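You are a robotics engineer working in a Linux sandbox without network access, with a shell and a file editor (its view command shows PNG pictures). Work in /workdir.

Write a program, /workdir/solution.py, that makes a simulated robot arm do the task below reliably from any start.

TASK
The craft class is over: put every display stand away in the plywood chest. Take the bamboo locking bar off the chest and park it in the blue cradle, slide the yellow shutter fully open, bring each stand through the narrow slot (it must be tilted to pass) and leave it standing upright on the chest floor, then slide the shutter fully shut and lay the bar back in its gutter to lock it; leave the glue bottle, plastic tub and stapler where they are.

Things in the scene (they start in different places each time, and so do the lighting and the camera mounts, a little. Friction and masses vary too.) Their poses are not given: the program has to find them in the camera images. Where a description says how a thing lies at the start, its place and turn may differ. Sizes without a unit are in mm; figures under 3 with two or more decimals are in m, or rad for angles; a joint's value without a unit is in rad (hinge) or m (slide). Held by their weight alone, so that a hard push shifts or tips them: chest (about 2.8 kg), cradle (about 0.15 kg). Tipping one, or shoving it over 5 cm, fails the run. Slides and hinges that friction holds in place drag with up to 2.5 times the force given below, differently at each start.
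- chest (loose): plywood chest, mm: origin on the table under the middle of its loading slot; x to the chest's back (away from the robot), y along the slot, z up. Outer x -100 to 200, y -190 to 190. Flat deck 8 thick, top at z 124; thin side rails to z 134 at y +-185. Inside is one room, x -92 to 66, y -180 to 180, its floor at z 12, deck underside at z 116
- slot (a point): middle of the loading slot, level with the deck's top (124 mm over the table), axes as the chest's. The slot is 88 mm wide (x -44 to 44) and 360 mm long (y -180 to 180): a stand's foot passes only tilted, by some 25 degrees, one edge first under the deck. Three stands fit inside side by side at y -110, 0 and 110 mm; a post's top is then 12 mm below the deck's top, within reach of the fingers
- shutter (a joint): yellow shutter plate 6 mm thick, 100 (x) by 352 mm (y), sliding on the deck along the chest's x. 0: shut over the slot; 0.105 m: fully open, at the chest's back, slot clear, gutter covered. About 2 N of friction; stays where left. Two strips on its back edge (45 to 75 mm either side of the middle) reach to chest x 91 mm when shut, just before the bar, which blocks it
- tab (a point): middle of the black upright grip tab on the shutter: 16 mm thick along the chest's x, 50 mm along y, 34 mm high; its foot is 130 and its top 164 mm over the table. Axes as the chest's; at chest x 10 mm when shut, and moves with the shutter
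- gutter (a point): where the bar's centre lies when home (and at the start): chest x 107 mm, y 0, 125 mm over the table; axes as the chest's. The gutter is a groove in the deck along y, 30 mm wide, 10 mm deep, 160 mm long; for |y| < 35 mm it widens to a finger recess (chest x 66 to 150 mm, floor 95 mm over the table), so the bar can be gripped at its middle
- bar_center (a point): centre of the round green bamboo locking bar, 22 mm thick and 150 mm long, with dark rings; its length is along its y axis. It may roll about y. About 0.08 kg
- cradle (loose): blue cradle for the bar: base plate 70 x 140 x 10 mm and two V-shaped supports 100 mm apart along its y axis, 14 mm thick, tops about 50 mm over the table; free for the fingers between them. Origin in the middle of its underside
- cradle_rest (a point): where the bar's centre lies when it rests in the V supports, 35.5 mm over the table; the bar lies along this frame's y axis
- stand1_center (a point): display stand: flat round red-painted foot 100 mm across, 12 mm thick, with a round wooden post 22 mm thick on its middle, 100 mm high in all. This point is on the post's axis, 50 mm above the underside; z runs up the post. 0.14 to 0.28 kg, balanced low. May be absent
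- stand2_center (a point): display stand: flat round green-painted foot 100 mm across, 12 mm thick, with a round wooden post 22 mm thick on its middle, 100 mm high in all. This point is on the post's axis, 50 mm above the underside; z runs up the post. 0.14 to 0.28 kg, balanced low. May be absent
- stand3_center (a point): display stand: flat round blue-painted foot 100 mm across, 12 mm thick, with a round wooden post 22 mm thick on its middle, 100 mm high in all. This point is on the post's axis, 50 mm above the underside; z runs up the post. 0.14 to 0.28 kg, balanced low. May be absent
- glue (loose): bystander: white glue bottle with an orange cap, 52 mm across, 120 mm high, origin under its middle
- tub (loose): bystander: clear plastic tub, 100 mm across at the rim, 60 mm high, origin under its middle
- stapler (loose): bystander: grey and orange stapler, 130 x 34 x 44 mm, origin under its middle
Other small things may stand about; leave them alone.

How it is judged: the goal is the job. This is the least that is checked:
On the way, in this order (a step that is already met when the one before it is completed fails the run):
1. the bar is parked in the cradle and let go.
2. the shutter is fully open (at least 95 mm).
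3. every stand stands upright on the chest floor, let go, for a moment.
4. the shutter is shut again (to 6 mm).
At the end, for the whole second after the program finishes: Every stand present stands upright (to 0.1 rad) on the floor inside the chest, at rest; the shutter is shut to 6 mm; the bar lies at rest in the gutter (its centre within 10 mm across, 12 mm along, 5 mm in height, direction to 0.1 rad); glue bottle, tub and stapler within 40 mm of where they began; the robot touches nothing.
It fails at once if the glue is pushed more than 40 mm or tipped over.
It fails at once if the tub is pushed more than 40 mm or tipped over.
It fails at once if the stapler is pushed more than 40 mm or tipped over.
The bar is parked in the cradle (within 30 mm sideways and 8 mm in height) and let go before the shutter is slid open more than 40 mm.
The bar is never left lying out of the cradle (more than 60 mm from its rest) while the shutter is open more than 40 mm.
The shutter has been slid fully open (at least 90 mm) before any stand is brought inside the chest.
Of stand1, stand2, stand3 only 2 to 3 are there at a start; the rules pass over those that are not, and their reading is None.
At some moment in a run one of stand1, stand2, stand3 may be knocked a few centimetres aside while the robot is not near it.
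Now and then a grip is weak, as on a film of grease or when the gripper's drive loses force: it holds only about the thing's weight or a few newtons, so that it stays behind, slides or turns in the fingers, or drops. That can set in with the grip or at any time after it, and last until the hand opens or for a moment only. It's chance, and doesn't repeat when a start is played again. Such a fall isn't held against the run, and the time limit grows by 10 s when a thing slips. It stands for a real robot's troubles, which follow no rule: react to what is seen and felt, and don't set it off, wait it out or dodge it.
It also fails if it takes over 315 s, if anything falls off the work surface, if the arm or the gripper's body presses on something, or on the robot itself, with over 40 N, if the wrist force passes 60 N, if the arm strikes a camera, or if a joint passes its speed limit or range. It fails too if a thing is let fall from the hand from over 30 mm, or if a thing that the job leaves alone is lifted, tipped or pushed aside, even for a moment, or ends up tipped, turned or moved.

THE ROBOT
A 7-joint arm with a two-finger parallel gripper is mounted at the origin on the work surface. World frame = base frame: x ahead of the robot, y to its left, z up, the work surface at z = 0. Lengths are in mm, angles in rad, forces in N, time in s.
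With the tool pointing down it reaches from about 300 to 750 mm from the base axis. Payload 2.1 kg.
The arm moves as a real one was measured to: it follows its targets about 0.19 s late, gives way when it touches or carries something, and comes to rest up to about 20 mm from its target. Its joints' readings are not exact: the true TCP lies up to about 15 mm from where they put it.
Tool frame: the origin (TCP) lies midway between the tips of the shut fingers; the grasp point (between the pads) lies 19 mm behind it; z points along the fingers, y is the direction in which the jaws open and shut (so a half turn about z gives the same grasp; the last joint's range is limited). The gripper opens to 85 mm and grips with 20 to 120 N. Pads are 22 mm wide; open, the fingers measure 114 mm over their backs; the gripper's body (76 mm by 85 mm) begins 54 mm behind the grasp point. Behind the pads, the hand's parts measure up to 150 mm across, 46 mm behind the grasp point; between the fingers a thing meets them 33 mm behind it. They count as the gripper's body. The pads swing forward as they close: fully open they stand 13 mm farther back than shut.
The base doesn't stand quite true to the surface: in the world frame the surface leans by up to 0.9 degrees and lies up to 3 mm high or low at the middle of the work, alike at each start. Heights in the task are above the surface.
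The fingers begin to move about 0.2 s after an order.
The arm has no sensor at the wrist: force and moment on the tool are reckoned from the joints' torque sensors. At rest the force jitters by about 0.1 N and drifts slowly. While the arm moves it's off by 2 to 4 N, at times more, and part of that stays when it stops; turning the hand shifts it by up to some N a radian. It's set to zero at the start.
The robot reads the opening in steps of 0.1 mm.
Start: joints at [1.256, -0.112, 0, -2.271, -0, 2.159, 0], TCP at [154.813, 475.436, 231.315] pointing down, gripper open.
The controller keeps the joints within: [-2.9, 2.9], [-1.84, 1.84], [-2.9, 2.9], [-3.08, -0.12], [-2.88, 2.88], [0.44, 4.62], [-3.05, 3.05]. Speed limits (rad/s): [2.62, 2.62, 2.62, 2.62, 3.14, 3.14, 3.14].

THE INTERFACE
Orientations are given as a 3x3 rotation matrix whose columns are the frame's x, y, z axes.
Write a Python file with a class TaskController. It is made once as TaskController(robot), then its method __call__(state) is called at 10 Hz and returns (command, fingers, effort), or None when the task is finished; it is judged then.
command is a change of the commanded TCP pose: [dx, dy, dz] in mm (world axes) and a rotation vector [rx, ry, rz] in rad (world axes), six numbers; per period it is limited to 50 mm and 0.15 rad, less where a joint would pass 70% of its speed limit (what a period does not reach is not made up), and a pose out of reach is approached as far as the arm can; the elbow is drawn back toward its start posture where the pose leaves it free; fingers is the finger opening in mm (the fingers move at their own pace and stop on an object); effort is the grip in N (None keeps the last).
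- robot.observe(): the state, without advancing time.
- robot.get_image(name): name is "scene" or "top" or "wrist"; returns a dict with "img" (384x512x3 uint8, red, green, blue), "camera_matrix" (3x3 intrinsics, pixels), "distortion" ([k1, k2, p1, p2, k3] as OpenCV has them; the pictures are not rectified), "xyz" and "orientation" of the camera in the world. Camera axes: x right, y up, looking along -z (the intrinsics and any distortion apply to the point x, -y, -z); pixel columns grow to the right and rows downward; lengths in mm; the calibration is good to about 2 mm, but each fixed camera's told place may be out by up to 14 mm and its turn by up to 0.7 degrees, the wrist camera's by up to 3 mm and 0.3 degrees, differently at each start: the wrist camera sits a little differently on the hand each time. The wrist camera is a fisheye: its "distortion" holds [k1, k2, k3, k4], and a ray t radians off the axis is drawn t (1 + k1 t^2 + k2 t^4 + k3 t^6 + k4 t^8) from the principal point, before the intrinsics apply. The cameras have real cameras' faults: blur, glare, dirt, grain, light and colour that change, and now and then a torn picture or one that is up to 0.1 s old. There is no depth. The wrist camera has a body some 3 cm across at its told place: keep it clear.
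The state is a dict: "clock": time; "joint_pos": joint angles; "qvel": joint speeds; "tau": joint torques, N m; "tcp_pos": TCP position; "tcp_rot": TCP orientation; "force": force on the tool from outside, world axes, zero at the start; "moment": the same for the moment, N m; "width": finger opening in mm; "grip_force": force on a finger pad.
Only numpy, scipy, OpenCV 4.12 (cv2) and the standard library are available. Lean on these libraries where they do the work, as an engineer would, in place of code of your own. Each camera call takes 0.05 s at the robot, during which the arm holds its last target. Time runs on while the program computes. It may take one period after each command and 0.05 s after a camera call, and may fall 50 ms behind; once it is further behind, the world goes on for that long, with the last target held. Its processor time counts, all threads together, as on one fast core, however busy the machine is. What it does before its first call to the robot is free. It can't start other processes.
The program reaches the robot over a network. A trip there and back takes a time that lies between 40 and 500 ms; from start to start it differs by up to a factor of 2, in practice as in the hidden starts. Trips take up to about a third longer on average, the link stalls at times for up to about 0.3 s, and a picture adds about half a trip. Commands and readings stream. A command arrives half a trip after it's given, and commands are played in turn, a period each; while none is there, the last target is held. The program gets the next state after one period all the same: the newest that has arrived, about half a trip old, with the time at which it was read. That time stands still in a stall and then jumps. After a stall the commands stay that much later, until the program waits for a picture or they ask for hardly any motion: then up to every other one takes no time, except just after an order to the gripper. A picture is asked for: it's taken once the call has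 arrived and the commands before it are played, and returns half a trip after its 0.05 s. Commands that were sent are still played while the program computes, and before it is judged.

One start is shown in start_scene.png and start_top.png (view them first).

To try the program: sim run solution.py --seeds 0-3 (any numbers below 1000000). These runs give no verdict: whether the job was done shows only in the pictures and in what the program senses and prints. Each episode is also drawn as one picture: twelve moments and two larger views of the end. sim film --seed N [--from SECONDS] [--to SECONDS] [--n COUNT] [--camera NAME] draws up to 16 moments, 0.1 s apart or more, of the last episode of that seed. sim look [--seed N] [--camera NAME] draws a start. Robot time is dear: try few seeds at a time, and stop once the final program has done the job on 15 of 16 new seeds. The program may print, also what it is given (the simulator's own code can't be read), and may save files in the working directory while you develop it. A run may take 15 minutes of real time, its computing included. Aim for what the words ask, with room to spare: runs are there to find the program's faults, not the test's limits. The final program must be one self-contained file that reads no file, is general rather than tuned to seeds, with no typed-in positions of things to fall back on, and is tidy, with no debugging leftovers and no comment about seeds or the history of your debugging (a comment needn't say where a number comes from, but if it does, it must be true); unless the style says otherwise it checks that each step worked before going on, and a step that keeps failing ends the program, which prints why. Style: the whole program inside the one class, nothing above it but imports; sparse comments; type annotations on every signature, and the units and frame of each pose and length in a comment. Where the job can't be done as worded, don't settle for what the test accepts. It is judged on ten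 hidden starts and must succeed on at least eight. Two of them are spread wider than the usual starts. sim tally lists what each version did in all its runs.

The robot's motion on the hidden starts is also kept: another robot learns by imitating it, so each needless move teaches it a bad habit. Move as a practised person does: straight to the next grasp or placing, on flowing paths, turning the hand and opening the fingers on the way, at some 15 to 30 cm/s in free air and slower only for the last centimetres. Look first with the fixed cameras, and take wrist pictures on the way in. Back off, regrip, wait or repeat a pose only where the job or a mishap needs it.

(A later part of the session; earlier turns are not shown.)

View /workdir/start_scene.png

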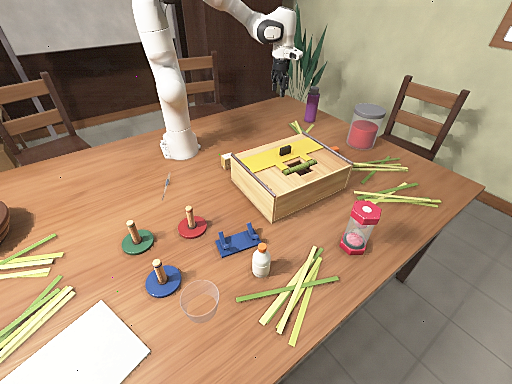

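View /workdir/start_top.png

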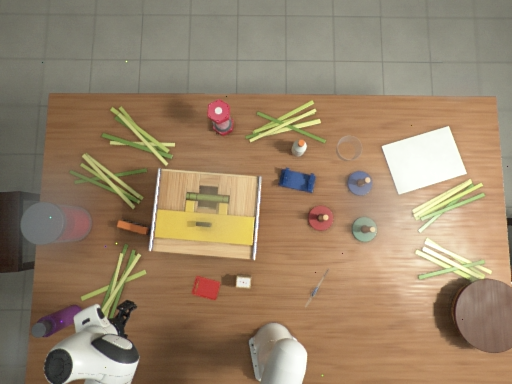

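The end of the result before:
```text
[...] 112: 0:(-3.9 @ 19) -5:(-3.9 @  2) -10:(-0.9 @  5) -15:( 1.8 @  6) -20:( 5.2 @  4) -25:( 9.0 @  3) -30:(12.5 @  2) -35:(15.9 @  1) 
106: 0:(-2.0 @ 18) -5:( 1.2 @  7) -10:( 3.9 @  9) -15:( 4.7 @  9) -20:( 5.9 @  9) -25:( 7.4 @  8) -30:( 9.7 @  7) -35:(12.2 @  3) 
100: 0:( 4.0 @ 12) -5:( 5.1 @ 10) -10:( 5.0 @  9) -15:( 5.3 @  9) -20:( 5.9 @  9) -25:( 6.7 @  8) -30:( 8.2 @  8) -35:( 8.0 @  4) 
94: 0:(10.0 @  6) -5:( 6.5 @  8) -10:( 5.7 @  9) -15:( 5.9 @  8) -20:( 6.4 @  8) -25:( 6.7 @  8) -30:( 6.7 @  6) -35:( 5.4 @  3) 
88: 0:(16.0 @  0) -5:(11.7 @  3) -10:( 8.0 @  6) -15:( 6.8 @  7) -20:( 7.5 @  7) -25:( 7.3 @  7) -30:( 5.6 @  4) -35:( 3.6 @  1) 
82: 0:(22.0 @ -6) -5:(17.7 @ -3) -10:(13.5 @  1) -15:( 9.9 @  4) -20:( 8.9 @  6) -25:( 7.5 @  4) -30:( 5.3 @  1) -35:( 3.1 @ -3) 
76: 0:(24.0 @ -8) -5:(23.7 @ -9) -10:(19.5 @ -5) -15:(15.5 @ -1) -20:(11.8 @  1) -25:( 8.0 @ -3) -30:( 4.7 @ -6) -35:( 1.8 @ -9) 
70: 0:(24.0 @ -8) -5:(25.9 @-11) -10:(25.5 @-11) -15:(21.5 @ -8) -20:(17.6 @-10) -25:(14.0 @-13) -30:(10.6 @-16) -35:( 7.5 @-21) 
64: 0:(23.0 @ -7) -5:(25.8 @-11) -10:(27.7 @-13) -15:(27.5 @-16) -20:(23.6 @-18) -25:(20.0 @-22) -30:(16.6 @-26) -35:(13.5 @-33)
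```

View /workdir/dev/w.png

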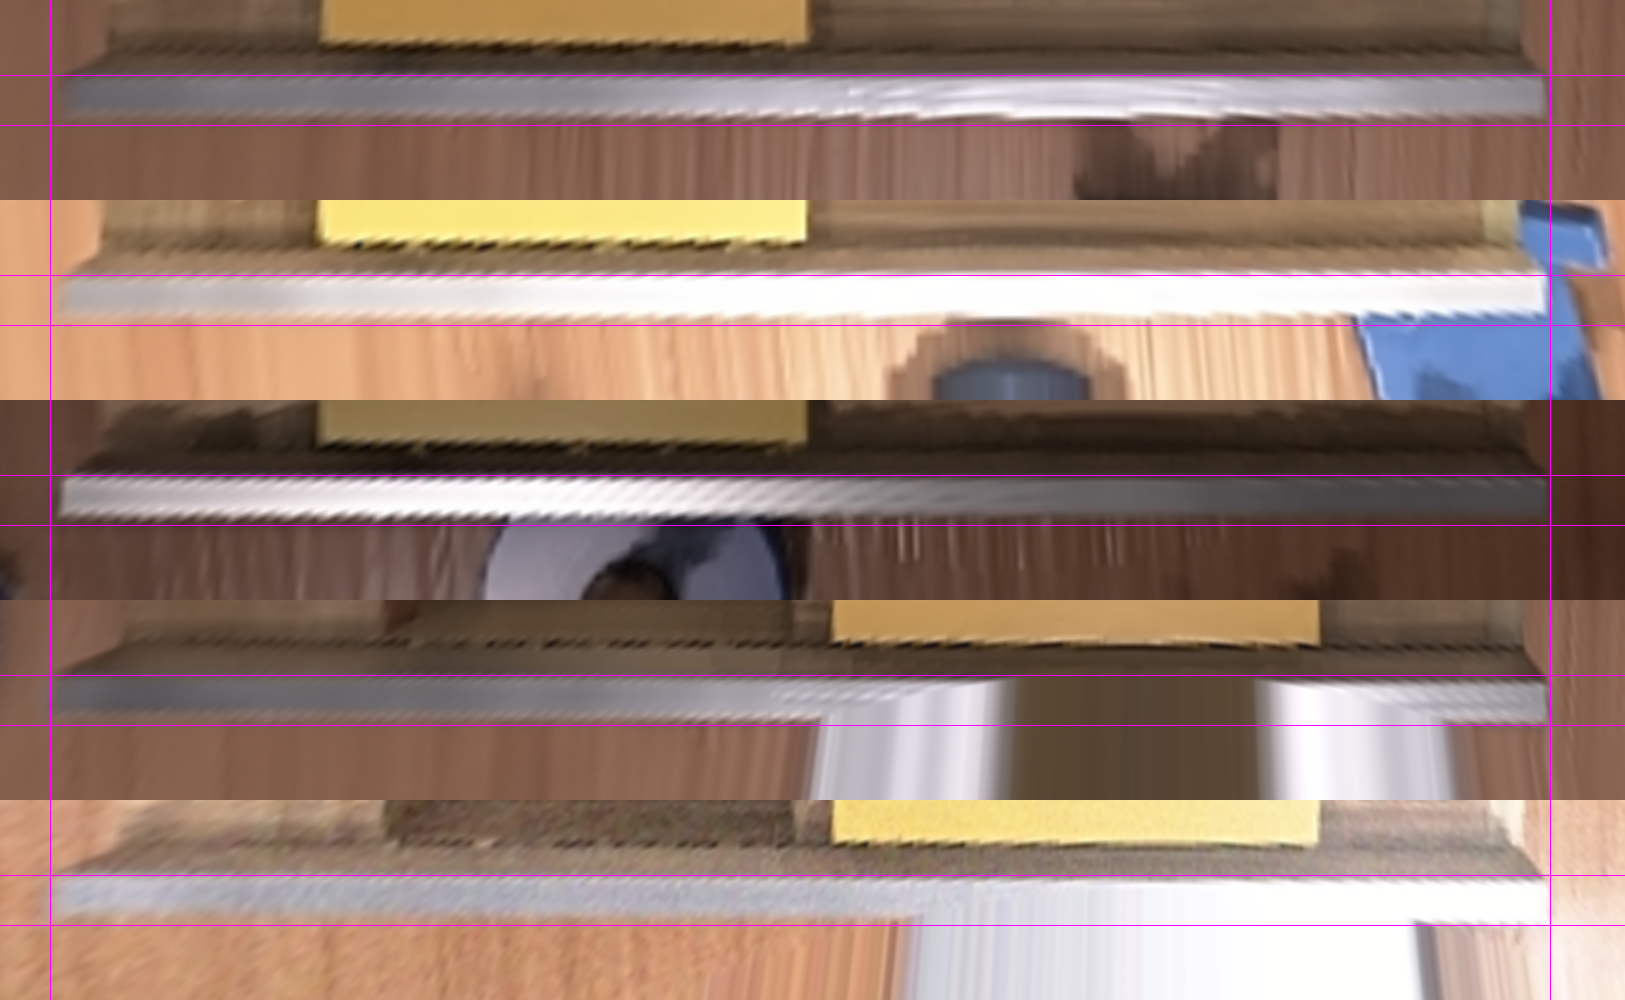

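```bash
cd /workdir; python3 - <<'E'
s=open('solution.py').read()
head=s[:s.index('    def _fixed_views(self)')]
def rep(a,b):
    global head
    assert head.count(a)==1,a
    head=head.replace(a,b)
rep('''        solids = [(box((-100, 200), (-188, 188), (0, 124)), 0.3, False),''','''        solids = [(box((-100, 200), (-190, 190), (124,)), 0.4, False),''')
rep('''(s * 182, s * 188), (124, 134)), -0.2, False)''','''(s * 181, s * 190), (134,)), 0.1, False)''')
rep("(s * 45, s * 75), (124, 130))","(s * 45, s * 75), (130,))")
rep("(-176, 176), (124, 130))","(-176, 176), (130,))")
rep("YELLOW, LIME = (0.15, -0.6, 0.8)","YELLOW, LIME = (0.3, -0.55, 0.78)")
rep('''        solids = [(self._drum(50, (0, 12)), 1.0, False), (self._drum(11, (12, 100)), 0.0, False)]
        return SimpleNamespace(solids=solids[:1 + post], colour=colour, level=12.0)''','''        solids = [(self._drum(50, (0, 12)), 1.0, False)]
        if post:
            solids += [(self._drum(14.5, (12, 16)), 0.0, False), (self._drum(11, (16, 100)), 0.0, False)]
        return SimpleNamespace(solids=solids, colour=colour, level=12.0)''')
rep("normals[keep], np.sign(step[keep]), slides[keep]","normals[keep], np.clip(step[keep] / 0.6, -1, 1), slides[keep]")
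rep("        sign of the tone step across them,","        tone step across them,")
rep('''            tinted = fall @ model.colour * signs[:, None]
            strength = np.maximum(tinted + 0.5 * np.sqrt(fall ** 2 @ [0.4, 1, 1]), 0)
''','''            tinted = fall @ model.colour * tone_steps[:, None]
            plain = np.sqrt(fall ** 2 @ [0.4, 1, 1]) * (1 - 0.5 * np.abs(tone_steps[:, None]))
            strength = np.maximum(tinted + plain, 0)
''')
rep("points, normals, signs, slides = self._outline","points, normals, tone_steps, slides = self._outline")
rep('''            view.tool = np.eye(4)
            view.tool[:3, :3], view.tool[:3, 3] = state["tcp_rot"], state["tcp_pos"]
            view.hidden = [self._apply(view.tool, part) for part in self._hand_parts(state["width"])]''','''            view.hand = self._felt_pose(state)
            view.hidden = [self._apply(view.hand, part) for part in self._hand_parts(state["width"])]''')
a=head.index('    def _hand_parts');b=head.index('    def _rectify')
head=head[:a]+'''    def _hand_parts(self, width: float) -> list:
        """Convex hulls around the gripper, in the hand frame."""
        box, y, tip = self._box, width / 2, 13 * (width / 85) ** 2.5
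        parts = [np.vstack([box((-20, 20), (-45, 45), (82,)), box((-38, 38), (-45, 45), (100,)),
                            box((-45, 80), (-45, 45), (135,))])]
        for side in (-1, 1):
            knuckle = box((-21, 21), (side * (y - 2), side * (y + 36)), (tip + 42, tip + 60))
            parts += [box((-14, 14), (side * (y - 2), side * (y + 17)), (tip - 3, tip + 45)),
                      np.vstack([knuckle, box((-21, 21), (side * 5, side * 75), (95,))])]
        return parts

'''+head[b:]
rep("scores=scores, poses=poses, colour=model.colour))","clearest=max(scores), colour=model.colour))")
rep('''        """Candidates from each fixed camera, weighed in both, best first. The two cameras disagree
        by a few centimetres, and glare may blind either."""''','''        """Candidates from each view, weighed in all, best first. The views disagree by a few
        centimetres, and glare may blind one."""''')
a=head.index('    """Unlocks');b=head.index('    # Directions in Lab')
head=head[:a]+'''    """Unlocks the chest, stows the stands through its slot and locks it again.

    Lengths are in mm, angles in rad, forces in N, times in s. A pose is a 4x4 matrix, in the
    world frame as the joints read it unless noted. The hand frame is the tool frame turned over
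    about x, so its z points up out of the fingers. A `hand` is that frame's (x, y, z, yaw, lean)
    in the world: yaw 0 has the jaws along y, and a lean tips the wrist toward the hand's -x.
    Steps are generators that yield one command a period and return what went wrong, or "".
    """

    PERIOD = 0.1  # s
    TRIES = 4
    FAST, NEAR, SLOW = 270.0, 140.0, 55.0  # mm/s
    TURN_RATE = 1.1  # rad/s
    LAG = np.array([0.0, 0.15, 0.3, 0.3, 0.2, 0.05])  # share of each recent target in the pose read now
    TRIM_LIMIT = np.array([30, 20, 15, 0.04, 0.04, 0.04])  # mm and rad, world axes
    ACROSS = np.pi / 2  # rad, hand yaw in a thing's frame that puts the jaws along its x

    TRAVEL = 105.0  # mm, the shutter's, along the chest's x
    GUTTER = (107.0, 0.0, 125.0)  # mm, bar's centre, chest frame
    REST = (0.0, 0.0, 35.5)  # mm, bar's centre, cradle frame
    POST_GRIP = 65.0  # mm, fingertips above a stand's underside
    BERTHS = (-114.0, 0.0, 114.0)  # mm, chest y
    # Middle of a stand's underside on its way through the slot: chest x and z in mm, lean in rad.
    PASSAGE = ((24, 172, 0.55), (22, 133, 0.55), (11, 120, 0.55), (-2, 112, 0.52),
               (-12, 104, 0.40), (-16, 96, 0.23), (-13, 86, 0.09), (-8, 72, 0.0))

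'''+head[b:]
rep('''        self.opening, self.effort = 85.0, 40.0
        self.holding = False
        self.shutter = 0.0
        self.trim = np.zeros(6)
''','''        self.opening, self.effort = 85.0, 40.0  # mm, N
        self.holding = False
        self.slack = 0  # periods for which the grip has felt weak
        self.trim = np.zeros(6)  # mm and rad, world axes: added to the target
        self.error = np.zeros(6)  # likewise: how far the arm is short of where it should be by now
        self.shutter = 0.0  # mm open
        self.chest_seen = False
        self.stands: list = []
        self.stowed: list = []
''')
body='''    def _see(self, view: SimpleNamespace, model: SimpleNamespace, guess: np.ndarray, reach: float,
             spread: Sequence[float], turns: Sequence[float] = (0.0,),
             lifts: Sequence[float] = (0.0,)) -> Optional[np.ndarray]:
        """A thing's pose from a wrist picture, or None."""
        if reach > 60:
            guess, reach = self._search(view, model, guess, reach, 3, turns, lifts)[0], 20
        pose, _ = self._search(view, model, guess, reach, 2, turns, lifts)
        fit = self._refine(view, model, pose, (*spread, 0))
        return fit.pose if fit.support > 0.6 else None

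    def _see_chest(self, view: SimpleNamespace, slide: float = 0.0) -> Optional[np.ndarray]:
        """Updates the chest's pose, and the shutter's travel if it may be out by `slide`."""
        model = self._chest_model(self.shutter)
        if self.chest_seen:
            guess, _ = self._search(view, model, self.chest, 24, 3, (0.0,), (-6, 0, 6))
        else:
            guess, _ = self._search(view, model, self.chest, 45, 4, (-0.04, 0, 0.04), (-10, 0, 10))
            guess = self._refine(view, model, guess, (8, 8, 8, 0.02, 0.02, 0.04, 0), 2).pose
        fit = self._refine(view, model, guess, (5, 5, 5, 0.012, 0.012, 0.02, slide))
        if fit.support < 0.5:
            return None
        self.chest, self.shutter, self.chest_seen = fit.pose, self.shutter + fit.slide, True
        return self.chest

    def _in_chest_frame(self, pose: np.ndarray) -> np.ndarray:
        return self._apply(np.linalg.inv(self.chest), pose[:3, 3])

    def _off_chest(self, point: np.ndarray) -> float:
        """Level distance from a world point to the chest's outline; negative over the chest."""
        x, y, _ = self._apply(np.linalg.inv(self.chest), point)
        return max(abs(x - 50) - 150, abs(y) - 190)

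    def _find_stands(self, views: list, known: list, colours: Sequence[tuple], on_deck: bool = False) -> list:
        """Upright stands other than the known ones, on the table or the chest's top, likeliest first."""
        base = self.chest @ self._pose((50, 0, 127)) if on_deck else self._pose((550, -150, 0))
        found = [stand for colour in colours for stand in self._find(
            views, self._stand_model(colour, False), self._stand_model(colour), 5, (0.0,), 4, base)]
        stands: list = []
        for stand in sorted(found, key=lambda thing: -thing.score):
            others = [self.cradle] + [other.pose for other in known + stands]
            if self._apart(stand.pose, others, 60) and (self._off_chest(stand.pose[:3, 3]) < 10) == on_deck:
                stand.looks, stand.handled = 0, False
                stands.append(stand)
        return stands

    # Motion

    def _hand_pose(self, hand: np.ndarray) -> np.ndarray:
        return self._pose(hand[:3], hand[3], -hand[4])

    @staticmethod
    def _felt_pose(state: dict) -> np.ndarray:
        pose = np.eye(4)
        pose[:3, :3], pose[:3, 3] = state["tcp_rot"] * [1, -1, -1], state["tcp_pos"]
        return pose

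    @staticmethod
    def _difference(to: np.ndarray, start: np.ndarray) -> np.ndarray:
        turn = Rotation.from_matrix(to[:3, :3] @ start[:3, :3].T).as_rotvec()
        return np.append(to[:3, 3] - start[:3, 3], turn)

    def _at(self, frame: np.ndarray, point: Sequence[float], turn: float = 0.0, lean: float = 0.0) -> np.ndarray:
        """The hand at a point of a frame, turned from the frame's yaw."""
        return np.append(self._apply(frame, point), [self._yaw(frame) + turn, lean])

    @staticmethod
    def _at_height(hand: np.ndarray, z: float) -> np.ndarray:
        return np.array([hand[0], hand[1], z, hand[3], hand[4]])

    def _tick(self, hand: np.ndarray, free: Sequence[float] = (1, 1, 1, 1, 1, 1)) -> Generator:
        """One period toward a hand. What the arm falls short by is trimmed out along the free world
        axes, the less so the faster it goes, since its lag is then the larger part."""
        recent = np.array(self.recent)
        self.error = self._difference(self._hand_pose(self.LAG @ recent), self._felt_pose(self.state))
        pace = np.abs(recent[1] - recent[-1]) / (4 * self.PERIOD)
        trust = 1 / (1 + (pace[:3] / 70) ** 2 + (np.linalg.norm(pace[:3]) / 170) ** 2)
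        shortfall = self.error * free * np.append(trust, [1 / (1 + (pace[3:].max() / 0.15) ** 2)] * 3)
        self.trim = np.clip(self.trim + 0.18 * shortfall, -self.TRIM_LIMIT, self.TRIM_LIMIT)
        offset = self.trim + np.clip(0.3 * shortfall, -self.TRIM_LIMIT / 4, self.TRIM_LIMIT / 4)
        self.hand = np.array(hand, float)
        self.recent.appendleft(self.hand)
        target = self._hand_pose(self.hand)
        target[:3, 3] += offset[:3]
        target[:3, :3] = Rotation.from_rotvec(offset[3:]).as_matrix() @ target[:3, :3]
        command = self._difference(target, self.commanded)
        self.commanded = target
        yield command, self.opening, self.effort
        self.slack = self.slack + 1 if self.holding and self.state["grip_force"] < 0.6 * self.effort else 0

    def _path(self, legs: Sequence[tuple], blend: int) -> np.ndarray:
        """A hand for each period along straight legs (hand, mm/s), blended over some periods."""
        knots = np.array([self.hand] + [leg[0] for leg in legs], float)
        steps = np.diff(knots, axis=0)
        speeds = np.array([leg[1] for leg in legs])
        times = np.maximum(np.linalg.norm(steps[:, :3], axis=1) / speeds,
                           np.linalg.norm(steps[:, 3:], axis=1) / np.minimum(self.TURN_RATE, speeds / 110))
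        times = np.append(0, np.cumsum(times + 1e-6))
        at = np.arange(1 - blend, np.ceil(times[-1] / self.PERIOD) + blend) * self.PERIOD
        window = np.hanning(blend + 2)[1:-1]
        return np.column_stack([np.convolve(np.interp(at, times, column), window / window.sum(), "valid")
                                for column in knots.T])[1:]

    def _move(self, legs: Sequence[tuple], blend: int = 6, guard: float = 20.0,
              gate: tuple = (-np.inf, 0.0), alarm: Callable = bool,
              free: Sequence[float] = (1, 1, 1, 1, 1, 1)) -> Generator:
        """Follows the legs until it meets `guard` N, loses what it holds, or feels the grip weaken
        while `alarm()` holds. It goes below the gate's world z only once within the gate's mm sideways."""
        rest, patience = np.array(self.state["force"]), 12
        self.trail = [self.hand]
        for hand in self._path(legs, blend):
            while hand[2] < gate[0] <= self.hand[2] and patience and np.linalg.norm(self.error[:2]) > gate[1]:
                patience -= 1
                yield from self._tick(self.hand)
            if self._lost():
                return "it slipped out of the fingers"
            if self.slack >= 2 and alarm():
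                return "the grip went weak"
            if np.linalg.norm(self.state["force"] - rest) > guard:
                yield from self._tick(np.append(self.state["tcp_pos"], self.hand[3:]), np.zeros(6))
                return "the way was blocked"
            yield from self._tick(hand, free)
            self.trail.append(self.hand)
        return ""

    def _over(self, goal: np.ndarray, height: float) -> list:
        """Legs up to a height over the table and across to the goal."""
        z = self.chest[2, 3] + height
        if self.hand[2] > z or np.linalg.norm((goal - self.hand)[:2]) < 30:
            return [(goal, self.FAST)]
        return [(self._at_height(self.hand, z), 0.8 * self.FAST), (goal, self.FAST)]

    def _down(self, goal: np.ndarray, clear: float, gentle: float = 15.0) -> list:
        """Legs down onto the goal, in line with it from `clear` above and slow for the last `gentle`."""
        return [(self._at_height(goal, min(goal[2] + clear, self.hand[2])), self.NEAR),
                (self._at_height(goal, min(goal[2] + gentle, self.hand[2])), self.NEAR), (goal, self.SLOW)]

    def _settle(self, free: Sequence[float] = (1, 1, 1, 1, 1, 1)) -> Generator:
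        for _ in range(12):
            before = self.state
            yield from self._tick(self.hand, free)
            moved = np.linalg.norm(self.state["tcp_pos"] - before["tcp_pos"])
            if moved < 30 * (self.state["clock"] - before["clock"]):
                break

    def _look(self, read: Callable) -> Generator:
        """Returns what `read` makes of a wrist picture; takes another if that is None."""
        for _ in range(3):
            yield from self._settle(np.zeros(6))
            result = read(self._picture("wrist"))
            self.recent.extend([self.hand] * len(self.LAG))
            if result is not None:
                return result
        return None

    def _lost(self) -> bool:
        return self.holding and self.state["width"] < 11

    def _grip(self, thickness: float, effort: float) -> Generator:
        opening, self.opening, self.effort = self.opening, 0.0, effort
        for _ in range(20):
            before = self.state
            yield from self._tick(self.hand, np.zeros(6))
            width = self.state["width"]
            if width < thickness + 5 and (self.state["grip_force"] > 0.7 * effort or (
                    abs(width - before["width"]) < 1 and self.state["clock"] > before["clock"])):
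                break
        self.holding = abs(width - thickness) < 5
        if not self.holding:
            yield from self._release(opening)
        return "" if self.holding else "the fingers missed it"

    def _release(self, opening: float) -> Generator:
        self.opening, self.holding = opening, False
        for _ in range(20):
            yield from self._tick(self.hand, np.zeros(6))
            if self.state["width"] > 29:
                break

    def _overview(self) -> Generator:
        """After a fall: rises, and returns pictures from all three cameras."""
        yield from self._move([(np.append(self.hand[:2], [self.chest[2, 3] + 300, self.hand[3], 0]), self.NEAR)])
        return [(yield from self._look(lambda view: view)), self._picture("top"), self._picture("scene")]

    # The job

    def _job(self) -> Generator:
        self.commanded = self._felt_pose(self.state)
        self.hand = np.append(self.state["tcp_pos"], [self._yaw(self.commanded), 0.0])
        self.recent = deque([self.hand] * len(self.LAG), maxlen=len(self.LAG))
        yield from self._retry("find the things", self._survey)
        yield from self._retry("park the bar in the cradle", self._move_bar, True)
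        yield from self._retry("open the shutter", self._slide, self.TRAVEL)
        yield from self._retry("get every stand into the chest", self._stow_all)
        yield from self._retry("shut the shutter", self._slide, 0.0)
        yield from self._retry("lay the bar in its gutter", self._move_bar, False)

    def _retry(self, what: str, step: Callable, *arguments: Any) -> Generator:
        for _ in range(self.TRIES):
            trouble = yield from step(*arguments)
            if not trouble:
                return
            print(f"{self.state['clock']:.1f} s, trying to {what}: {trouble}")
        raise RuntimeError(f"could not {what}")

    def _survey(self) -> Generator:
        views = [self._picture("top"), self._picture("scene")]
        chest, cradle = self._chest_model(0.0, True), self._cradle_model()
        # The last argument only sets the viewpoint from which the search draws the model.
        chests = self._find(views, chest, chest, 9, np.arange(-0.6, 0.61, 0.12), 1, self._pose((500, 100, 0)))
        cradles = self._find(views, cradle, cradle, 6, np.arange(-1.3, 1.6, 0.26), 1, self._pose((550, -150, 0)))
        yield from self._tick(self.hand)
        if not chests or chests[0].clearest < 0.6 or not cradles or cradles[0].clearest < 0.7:
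            return "the chest or the cradle is not in sight"
        self.chest, self.cradle = chests[0].pose, cradles[0].pose
        self.bar = self.chest @ self._pose(self.GUTTER)
        stands = self._find_stands(views, [], (self.RED, self.GREEN, self.BLUE))
        self.stands = [stand for stand in stands if stand.clearest > 0.78][:3]
        return "" if len(self.stands) >= 2 else "fewer than two stands are in sight"

    # The shutter

    def _slide(self, travel: float) -> Generator:
        self.opening = 44.0
        tab = self._at(self.chest, (10 + self.shutter, 0, 141), self.ACROSS)
        legs = self._over(self._at_height(tab, tab[2] + 50), 195)
        if np.linalg.norm((tab - self.hand)[:3]) < 25:
            legs = []
        legs += [(self._at_height(tab, tab[2] + 15), self.NEAR)] if legs else []
        trouble = (yield from self._move(legs + [(tab, self.SLOW)], guard=15, gate=(tab[2] + 22, 9)))
        trouble = trouble or (yield from self._grip(16, 30))
        if trouble:
            yield from self._move([(self._at_height(self.hand, tab[2] + 55), self.NEAR)])
            yield from self._look(lambda view: self._see_chest(view, 6))
            return trouble
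        yield from self._tick(self.hand, np.zeros(6))
        axis, along = self.chest[:3, 0], (1.6, 0, 0, 0, 0, 0)
        start, way = self.state["tcp_pos"] @ axis - self.shutter, np.sign(travel - self.TRAVEL / 2)
        goal = self.hand + np.append(axis * (start + travel + 2 * way - self.hand[:3] @ axis), [0, 0])
        trouble = yield from self._move([(goal, 90.0)], guard=18, free=along)
        for _ in range(0 if trouble else 12):
            if (start + travel - self.state["tcp_pos"] @ axis) * way < 1:
                break
            yield from self._tick(self.hand, along)
        self.shutter = float(np.clip(self.state["tcp_pos"] @ axis - start, 0, self.TRAVEL))
        self.trim[0] *= 0.4
        yield from self._release(44)
        yield from self._look(lambda view: self._see_chest(view, 4))
        return "" if abs(self.shutter - travel) < 3.5 else f"it stopped {self.shutter:.0f} mm open"

    # The bar

    def _see_bar(self, view: SimpleNamespace, reach: float = 35.0) -> Optional[np.ndarray]:
        if self._off_chest(self.bar[:3, 3]) < 0:
            on_chest = np.linalg.inv(self.chest) @ self.bar
            if self._see_chest(view) is None:
                return None
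            self.bar = self.chest @ on_chest
        return self._see(view, self._bar_model(), self.bar, reach, (4, 4, 1.5, 0.02, 0, 0.05), (-0.1, 0, 0.1))

    def _hunt_bar(self) -> Generator:
        views, model = (yield from self._overview()), self._bar_model()
        found = [bar for z in (11, 133) for bar in self._find(
            views, model, model, 4, np.arange(-1.5, 1.6, 0.15), 2, self._pose((*self.hand[:2], self.chest[2, 3] + z)))
            if (self._off_chest(bar.pose[:3, 3]) < 0) == (z > 100)]
        if found:
            self.bar = max(found, key=lambda bar: bar.score).pose

    def _bar_in_hand(self, view: SimpleNamespace, park: bool) -> Optional[np.ndarray]:
        """Updates how the bar is held, and returns the pose of the seat it is bound for."""
        seen = self._see(view, self._bar_model(), view.hand @ self.held, 15, (1, 4, 2, 0.04, 0, 0.01))
        if seen is not None:
            self.held = np.linalg.inv(view.hand) @ seen
        view.hidden.append(self._apply(view.hand @ self.held, self._box((-13, 13), (-78, 78), (-9, 9))))
        if not park:
            return None if self._see_chest(view) is None else self.chest @ self._pose(self.GUTTER)
        guess = self._pose((*self.cradle[:2, 3], self.chest[2, 3] + 3), self._yaw(self.cradle))
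        cradle = self._see(view, self._cradle_model(), guess, 55, (5, 5, 8, 0.015, 0.015, 0.06), (-0.1, 0, 0.1), (-6, 6))
        if cradle is None:
            return None
        self.cradle = cradle
        return cradle @ self._pose(self.REST)

    def _move_bar(self, park: bool) -> Generator:
        self.opening = 44.0
        hover = self._at(self.bar, (0, 10, 0), self.ACROSS)
        yield from self._move(self._over(self._at_height(hover, max(hover[2] + 70, self.chest[2, 3] + 155)), 195))
        bar = yield from self._look(self._see_bar)
        if bar is None:
            yield from self._hunt_bar()
            return "the bar is not where it was"
        self.bar = bar
        depth = float(np.clip(bar[2, 3] - self.chest[2, 3] - 8, 6, 13))
        grasp = self._at(bar, (0, 0, -depth), self.ACROSS)
        trouble = yield from self._move(self._down(grasp, 40), guard=14, gate=(bar[2, 3] + 10, 6))
        trouble = trouble or (yield from self._grip(22, 60))
        if trouble:
            return trouble
        x, _, z = self._apply(np.linalg.inv(self._felt_pose(self.state)), bar[:3, 3])
        self.held = self._pose((x, 0, z), -self.ACROSS)

        seat = self.cradle @ self._pose(self.REST) if park else self.chest @ self._pose(self.GUTTER)
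        hover = self._at_height(self._at(seat, (0, 5, 0), self.ACROSS), self.chest[2, 3] + 165)
        trouble = yield from self._move(self._over(hover, 180), alarm=lambda: self._near(bar, 25))
        if not trouble:
            seat = yield from self._look(lambda view: self._bar_in_hand(view, park))
            trouble = "it slipped out of the fingers" if self._lost() else "its seat is not in sight" * (seat is None)
        if trouble:
            if not self._lost():
                yield from self._move(self._over(self._at_height(grasp, self.hand[2]), 0) + self._down(grasp, 40, 25), guard=10)
            far = not self._near(bar, 40)
            yield from self._release(44)
            if far:
                yield from self._hunt_bar()
            return trouble

        goal = self._at(seat, (0, -self.held[0, 3], -self.held[2, 3] - 1), self.ACROSS)
        gate = (goal[2] + 35, 7) if park else (goal[2] + 17, 2.5)
        yield from self._move(self._down(goal, 105 if park else 35, 20), guard=10, gate=gate)
        yield from self._tick(self.hand)
        yield from self._release(44)
        if not park:
            yield from self._move([(self._at(self.chest, (107, 10, 190), self.ACROSS), self.NEAR)])
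        self.bar = seat
        bar = yield from self._look(self._see_bar)
        if bar is None:
            yield from self._hunt_bar()
            return "the bar is not in its seat"
        self.bar = bar
        off = np.linalg.inv(seat if park else self.chest @ self._pose(self.GUTTER)) @ bar
        print("bar off", off[:3, 3].round(1), round(self._yaw(off), 3), off[2, 1].round(3))
        seated = np.all(np.abs(off[:3, 3]) < ((10, 16, 7) if park else (7, 6.5, 5)))
        return "" if seated and abs(self._yaw(off)) < 0.08 else "the bar is not in its seat"

    def _near(self, pose: np.ndarray, distance: float) -> bool:
        return bool(np.linalg.norm(self.state["tcp_pos"][:2] - pose[:2, 3]) < distance)

    # The stands

    def _stow_all(self) -> Generator:
        while self.stands:
            stand = min(self.stands, key=lambda s: self._off_chest(s.pose[:3, 3]))
            taken = [other.berth for other in self.stowed]
            stand.berth = next(berth for berth in self.BERTHS if berth not in taken)
            yield from self._retry("stow a stand", self._stow, stand)
            self.stands = [other for other in self.stands if other is not stand]
        seen = yield from self._inspect(self.stowed)
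        print("inside", [self._in_chest_frame(s.pose).round(1) for s in seen], len(self.stowed))
        for stand in seen:
            if (not self._apart(stand.pose, [other.pose for other in seen if other is not stand], 98)
                    and abs(self._in_chest_frame(stand.pose)[1] - stand.berth) > 7):
                self.stands.append(stand)
        self.stowed = [stand for stand in self.stowed if all(stand is not other for other in self.stands)]
        if self.stands:
            return "two feet overlap"
        if len(seen) < 3:
            views = [self._picture("top"), self._picture("scene")]
            left = self._find_stands(views, [], (self.RED, self.GREEN, self.BLUE))
            self.stands = [stand for stand in left if stand.clearest > 0.85][:3 - len(seen)]
            if self.stands:
                self.stowed = seen
                return "one is still on the table"
        return ""

    def _inspect(self, stands: list) -> Generator:
        """Looks down the slot. Returns those of the stands that are upright on the floor."""
        def read(view: SimpleNamespace) -> Optional[list]:
            self._see_chest(view)
            deck = view.hidden + [self._apply(self.chest, self._box(x, (-190, 190), (116, 124)))
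                                  for x in ((-100, -43), (43, 200))]
            seen.clear()
            for stand in stands:
                model, floor = self._stand_model(stand.colour), self.chest @ self._pose((-8, stand.berth, 12))
                view.hidden = deck
                pose = self._see(view, model, floor, 35, (5, 5, 2, 0.02, 0.02, 0))
                if pose is None or not self._apart(pose, [other.pose for other in seen], 60):
                    view.hidden = deck + [self._apply(other.pose, self._drum(54, (0, 12)))
                                          for other in self.stowed if other is not stand]
                    pose = self._see(view, model, floor, 150, (5, 5, 2, 0.02, 0.02, 0))
                if pose is not None and np.all(np.abs(self._in_chest_frame(pose)[:2] + (13, 0)) < (38, 138)):
                    stand.pose = pose
                    seen.append(stand)
            return seen if len(seen) == len(stands) else None

        seen: list = []
        height = 195 if self.hand[2] < self.chest[2, 3] + 130 else 250
        yield from self._move(self._over(self._at(self.chest, (52, 50, height), self.ACROSS / 2), height - 20))
        yield from self._look(read)
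        return seen

    def _hunt_stand(self, stand: SimpleNamespace) -> Generator:
        """Finds a stand again, on the table, on the chest or in it. False if it is nowhere upright."""
        over_chest = stand.handled and self._off_chest(self.state["tcp_pos"]) < 40
        views = yield from self._overview()
        others = [other for other in self.stands if other is not stand]
        found = [thing for on_deck in (False, True)
                 for thing in self._find_stands(views, others, (stand.colour,), on_deck) if thing.clearest > 0.78]
        if found:
            stand.pose = max(found, key=lambda thing: thing.score).pose
            return True
        return over_chest and bool((yield from self._inspect([stand])))

    def _clear_yaw(self, stand: np.ndarray, least: float = 0.0) -> float:
        """The hand yaw nearest the chest's that keeps the knuckles off the chest at a stand."""
        if self._off_chest(stand[:3, 3]) < 0:
            return self._yaw(self.chest)
        for turn in least + np.arange(0, 1.7, 0.2):
            frame = self._pose(stand[:3, 3], self._yaw(self.chest) + turn)
            if min(self._off_chest(p) for p in self._apply(frame, self._box((-20, 20), (-70, 70), (130,)))) > 14:
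                break
        return self._yaw(self.chest) + turn

    def _is_inside(self, stand: SimpleNamespace) -> bool:
        return self._off_chest(stand.pose[:3, 3]) < 0 and self._in_chest_frame(stand.pose)[2] < 60

    def _spot_stand(self, stand: SimpleNamespace) -> Generator:
        """Goes over a stand and takes its pose from there; each further look is from another side."""
        def read(view: SimpleNamespace) -> Optional[np.ndarray]:
            for reach in (40, 110):
                pose = self._see(view, self._stand_model(stand.colour), frame, reach, (5, 5, 7, 0.015, 0.015, 0))
                if pose is not None and self._apart(pose, [s.pose for s in self.stands if s is not stand], 50):
                    return pose
            return None

        frame = self._pose(stand.pose[:3, 3], self._clear_yaw(stand.pose, 0.7 * stand.looks))
        frame[2, 3] += 3 if stand.handled else self.chest[2, 3] + 3 - frame[2, 3]
        hover = self._at(frame, (10, 0, 155))
        yield from self._move(self._over(hover, max(180, hover[2] - self.chest[2, 3] - 20)))
        pose = yield from self._look(read)
        if pose is None:
            stand.looks += 1
            return False
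        stand.pose = pose
        return True

    def _carrying(self, frame: np.ndarray, point: Sequence[float], lean: float = 0.0) -> np.ndarray:
        """The hand that puts the held stand's underside at a point of a frame."""
        return self._at(frame, point - self._apply(self._pose((0, 0, 0), 0, -lean), self.held[:3, 3]), 0, lean)

    def _stow(self, stand: SimpleNamespace) -> Generator:
        inside = self._is_inside(stand)
        self.opening = 44.0 if inside else 52.0
        if inside and abs(self._in_chest_frame(stand.pose)[1] - stand.berth) < 7:
            self.stowed.append(stand)
            return ""
        if not inside and not (yield from self._spot_stand(stand)):
            found = yield from self._hunt_stand(stand)
            if not found and not stand.handled and len(self.stands + self.stowed) > 2:
                print("What looked like a third stand is none")
                return ""
            return "the stand is not where it was"
        grasp = np.append(self._apply(stand.pose, (0, 0, self.POST_GRIP)), [self._clear_yaw(stand.pose), 0])
        legs = [(self._at_height(grasp, grasp[2] + 90), self.NEAR)] if inside else []
        trouble = yield from self._move(legs + self._down(grasp, 55), guard=14, gate=(grasp[2] + 42, 9))
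        trouble = trouble or (yield from self._grip(22, 100))
        if trouble:
            yield from self._move([(self._at_height(self.hand, grasp[2] + 90), self.NEAR)])
            return trouble
        stand.handled = True
        x, _, z = self._apply(np.linalg.inv(self._felt_pose(self.state)), stand.pose[:3, 3])
        self.held = self._pose((x, 0, z))

        if inside:
            trouble = yield from self._lower(stand, [(self._at_height(grasp, grasp[2] + 18), self.SLOW)])
        else:
            trouble = yield from self._bring_in(stand)
        if not trouble:
            yield from self._release(44)
            stand.pose = self.chest @ self._pose((-8, stand.berth, 12))
            self.stowed.append(stand)
            return ""
        if not self._lost():
            yield from self._set_down(stand)
        fell = self._lost() and not (self._near(stand.pose, 30) and not inside)
        yield from self._release(self.opening + 44)
        if fell:
            yield from self._hunt_stand(stand)
        return trouble

    def _entry(self, berth: float) -> float:
        """Chest y at which to pass the slot: the berth, or further along where the leaning wrist
        would otherwise come too near the shoulder."""
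        for y in np.append(np.arange(berth, self.BERTHS[-1], 10), self.BERTHS[-1]):
            if np.linalg.norm(self._apply(self.chest, (-171, y, 124))[:2]) > 285:
                break
        return y

    def _bring_in(self, stand: SimpleNamespace) -> Generator:
        def read(view: SimpleNamespace) -> Optional[bool]:
            """Whether the stand sits in the fingers as it was gripped."""
            pose = self._see(view, model, view.hand @ self.held, 25, (4, 2, 3, 0, 0, 0))
            held = None if pose is None else np.linalg.inv(view.hand) @ pose
            print("held", self.held[:3, 3].round(1), None if held is None else held[:3, 3].round(1))
            if held is None or np.any(np.abs(held - self.held)[:3, 3] > (7, 7, 9)):
                pivot = self._pose((0, 0, 15))
                turned = [pivot @ self._pose((0, 0, -drop), 0, turn) @ np.linalg.inv(pivot) @ self.held
                          for turn in (0, 0.15, 0.3, 0.45, 0.6) for drop in (0, 12, 24)]
                self.held = max(turned, key=lambda h: self._search(view, model, view.hand @ h, 5, 2)[1])
                return False
            self.held = self._pose(held[:3, 3])
            view.hidden.append(self._apply(pose, self._drum(53, (-2, 14))))
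            return None if self._see_chest(view) is None else True

        def passage() -> list:
            return [self._carrying(self.chest, (x, entry, z), lean) for x, z, lean in self.PASSAGE]

        model, entry = self._stand_model(stand.colour), self._entry(stand.berth)
        trouble = yield from self._move(self._over(passage()[0], 240), alarm=lambda: True)
        if trouble:
            return trouble
        firm = yield from self._look(read)
        if not firm or self.slack:
            return "the slot is not in sight" if firm is None else "it shifted in the fingers"
        hands = passage()
        legs = [(hands[1], 1.5 * self.SLOW)] + [(hand, self.SLOW) for hand in hands[2:]]
        trouble = yield from self._lower(stand, legs, lambda: self.hand[2] > hands[3][2])
        if trouble and not self._lost():
            yield from self._move([(hand, self.SLOW) for hand in self.trail[::-3]] + [(hands[0], self.SLOW)], 3)
        return trouble

    def _lower(self, stand: SimpleNamespace, legs: list, alarm: Callable = bool) -> Generator:
        """Follows the legs, then goes on to the stand's berth and down until it is on the floor."""
        floor = self._carrying(self.chest, (-8, stand.berth, 11))
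        legs = legs + [(self._at_height(floor, floor[2] + 28), self.NEAR), (floor, self.SLOW)]
        trouble = yield from self._move(legs, 4, 13, (floor[2] + 16, 4.5), alarm)
        if trouble and (self._lost() or self.state["tcp_pos"][2] > floor[2] + 38):
            return trouble
        yield from self._settle(np.zeros(6))
        return "it slipped out of the fingers" * self._lost()

    def _set_down(self, stand: SimpleNamespace) -> Generator:
        """Puts a badly held stand down for a new grip: where it came from or on the open shutter,
        whichever is nearer."""
        spots = [stand.pose] + [self.chest @ self._pose((self.shutter, y, 130)) for y in (-105, 105)]
        spot = min(spots, key=lambda pose: np.linalg.norm(pose[:2, 3] - self.hand[:2]))
        stand.pose = self._pose(spot[:3, 3], self._clear_yaw(spot))
        goal = self._carrying(stand.pose, (0, 0, 0), np.arctan2(self.held[0, 2], self.held[2, 2]))
        across = [(self._at_height(goal, self.hand[2]), self.FAST)]
        yield from self._move(across + self._down(goal, 60, 30), 4, 9)
        yield from self._settle(np.zeros(6))
'''
open('solution.py','w').write(head+body)
E
cd dev; cat > t3.py <<'E'
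from lib import *
import glob
c=TC(None)
for sd in (3,4,5,6):
    log,pics,fits=pickle.load(open(f'old/{sd}.pkl','rb'));done=set()
    for k,m,g,f,h,a in fits[::-1][::-1]:
        if len(m.solids)<9 or k in done: continue
        n,d,o=pics[k];v=view(c,n,d,o)
        if o['tcp_pos'][2]<110: continue
        done.add(k);v.hidden+=h[5:];c.chest=f.pose;c.chest_seen=True;sh=m.solids[8][0][0,0]+50;c.shutter=105 if sh>50 else 0 if k<3 else 15
        r=c._refine;keep=[]
        c._refine=lambda *a:(keep.append(r(*a)),keep[-1])[1]
        c._see_chest(v);del c._refine
        print(sd,k,ps(f.pose),'%.2f'%f.support,'->',ps(keep[-1].pose),'%.2f'%keep[-1].support)
E
python3 t3.py
```

```text
3 2 [406.6 264.7   1.6] [-0.6 -2.  -0.9] 0.95 -> [405.9 266.2   1.5] [-0.7 -1.4 -0.5] 0.88
3 5 [404.9 266.1   0.9] [-0.4 -1.6 -0.5] 0.78 -> [405.4 267.1   1.1] [-0.6 -1.8 -0.3] 0.90
3 7 [403.3 277.8   1.4] [-0.1 -1.8  1. ] 0.66 -> [400.7 275.1   2.8] [ 0.2 -1.3  0.7] 0.77
3 10 [401.6 274.5   8.3] [ 0.3 -1.3  1.1] 0.73 -> [407.1 270.    3. ] [ 0.2 -1.8  1. ] 0.78
3 13 [408.5 274.    4.8] [ 0.3 -1.1  1. ] 0.60 -> [409.7 267.5   6.9] [-0.1 -2.3 -0.1] 0.63
3 15 [408.4 267.4   4. ] [-0.6 -1.7 -0.3] 0.82 -> [408.3 267.6   4.1] [-0.5 -1.6 -0.2] 0.93
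3 17 [409.9 266.8   1.3] [-0.6 -1.8 -0.8] 0.81 -> [409.6 268.1   1.5] [-0.8 -1.4 -0.4] 0.93
4 2 [499.1 168.   -0.4] [-7.4 -2.3 -1.1] 0.90 -> [498.6 169.8  -0.6] [-7.5 -1.5 -0.6] 0.89
4 5 [497.8 170.1  -1.5] [-7.2 -1.7 -0.8] 0.82 -> [498.3 171.2  -1.3] [-7.4 -1.7 -0.6] 0.90
4 7 [495.7 183.3   1.1] [-6.7 -1.1  0.8] 0.65 -> [497.3 182.2  -0.7] [-6.5 -1.5  0.7] 0.73
4 10 [501.3 182.5   2.5] [-6.8 -1.6  0.5] 0.63 -> [503.3 173.6   0.2] [-6.5 -2.   0.7] 0.76
5 2 [479.2 103.2   0.5] [-5.  -1.6 -1.3] 0.83 -> [478.6 104.3   0.4] [-4.9 -1.1 -1. ] 0.88
5 5 [478.  105.2   0.1] [-4.7 -1.4 -1.1] 0.78 -> [478.3 105.6   0.2] [-4.8 -1.5 -0.9] 0.89
5 7 [475.8 119.7   2.4] [-4.2 -1.2  0.7] 0.53 -> [476.5 118.9   0.9] [-3.8 -1.3  0.5] 0.57
5 10 [478.2 114.    6.3] [-4.1 -1.3  0.7] 0.49 -> [482.6 109.4   1.1] [-4.1 -1.8  0.4] 0.60
6 2 [465.9 253.8   3.4] [-3.5 -1.9 -0.9] 0.94 -> [464.9 255.3   3. ] [-3.6 -1.2 -0.5] 0.88
6 5 [464.1 255.3   2. ] [-3.2 -1.7 -0.7] 0.74 -> [464.7 256.5   2.1] [-3.4 -1.9 -0.4] 0.85
6 7 [465.3 268.4   5.5] [-2.5 -1.4  1. ] 0.69 -> [474.2 263.9  -1.1] [-2.5 -2.1  0.8] 0.53
6 10 [468.7 265.9   6.2] [-2.4 -1.4  1.2] 0.73 -> [469.6 259.4   8.2] [-2.8 -2.5  0.1] 0.68
6 12 [466.  256.6   5.8] [-3.1 -1.4  0.1] 0.74 -> [466.3 256.3   5.4] [-3.2 -1.7 -0.1] 0.92
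6 14 [467.9 255.4   3. ] [-3.3 -2.1 -0.7] 0.72 -> [462.6 263.8  -1.3] [-4.3 -0.2  1. ] 0.69
```

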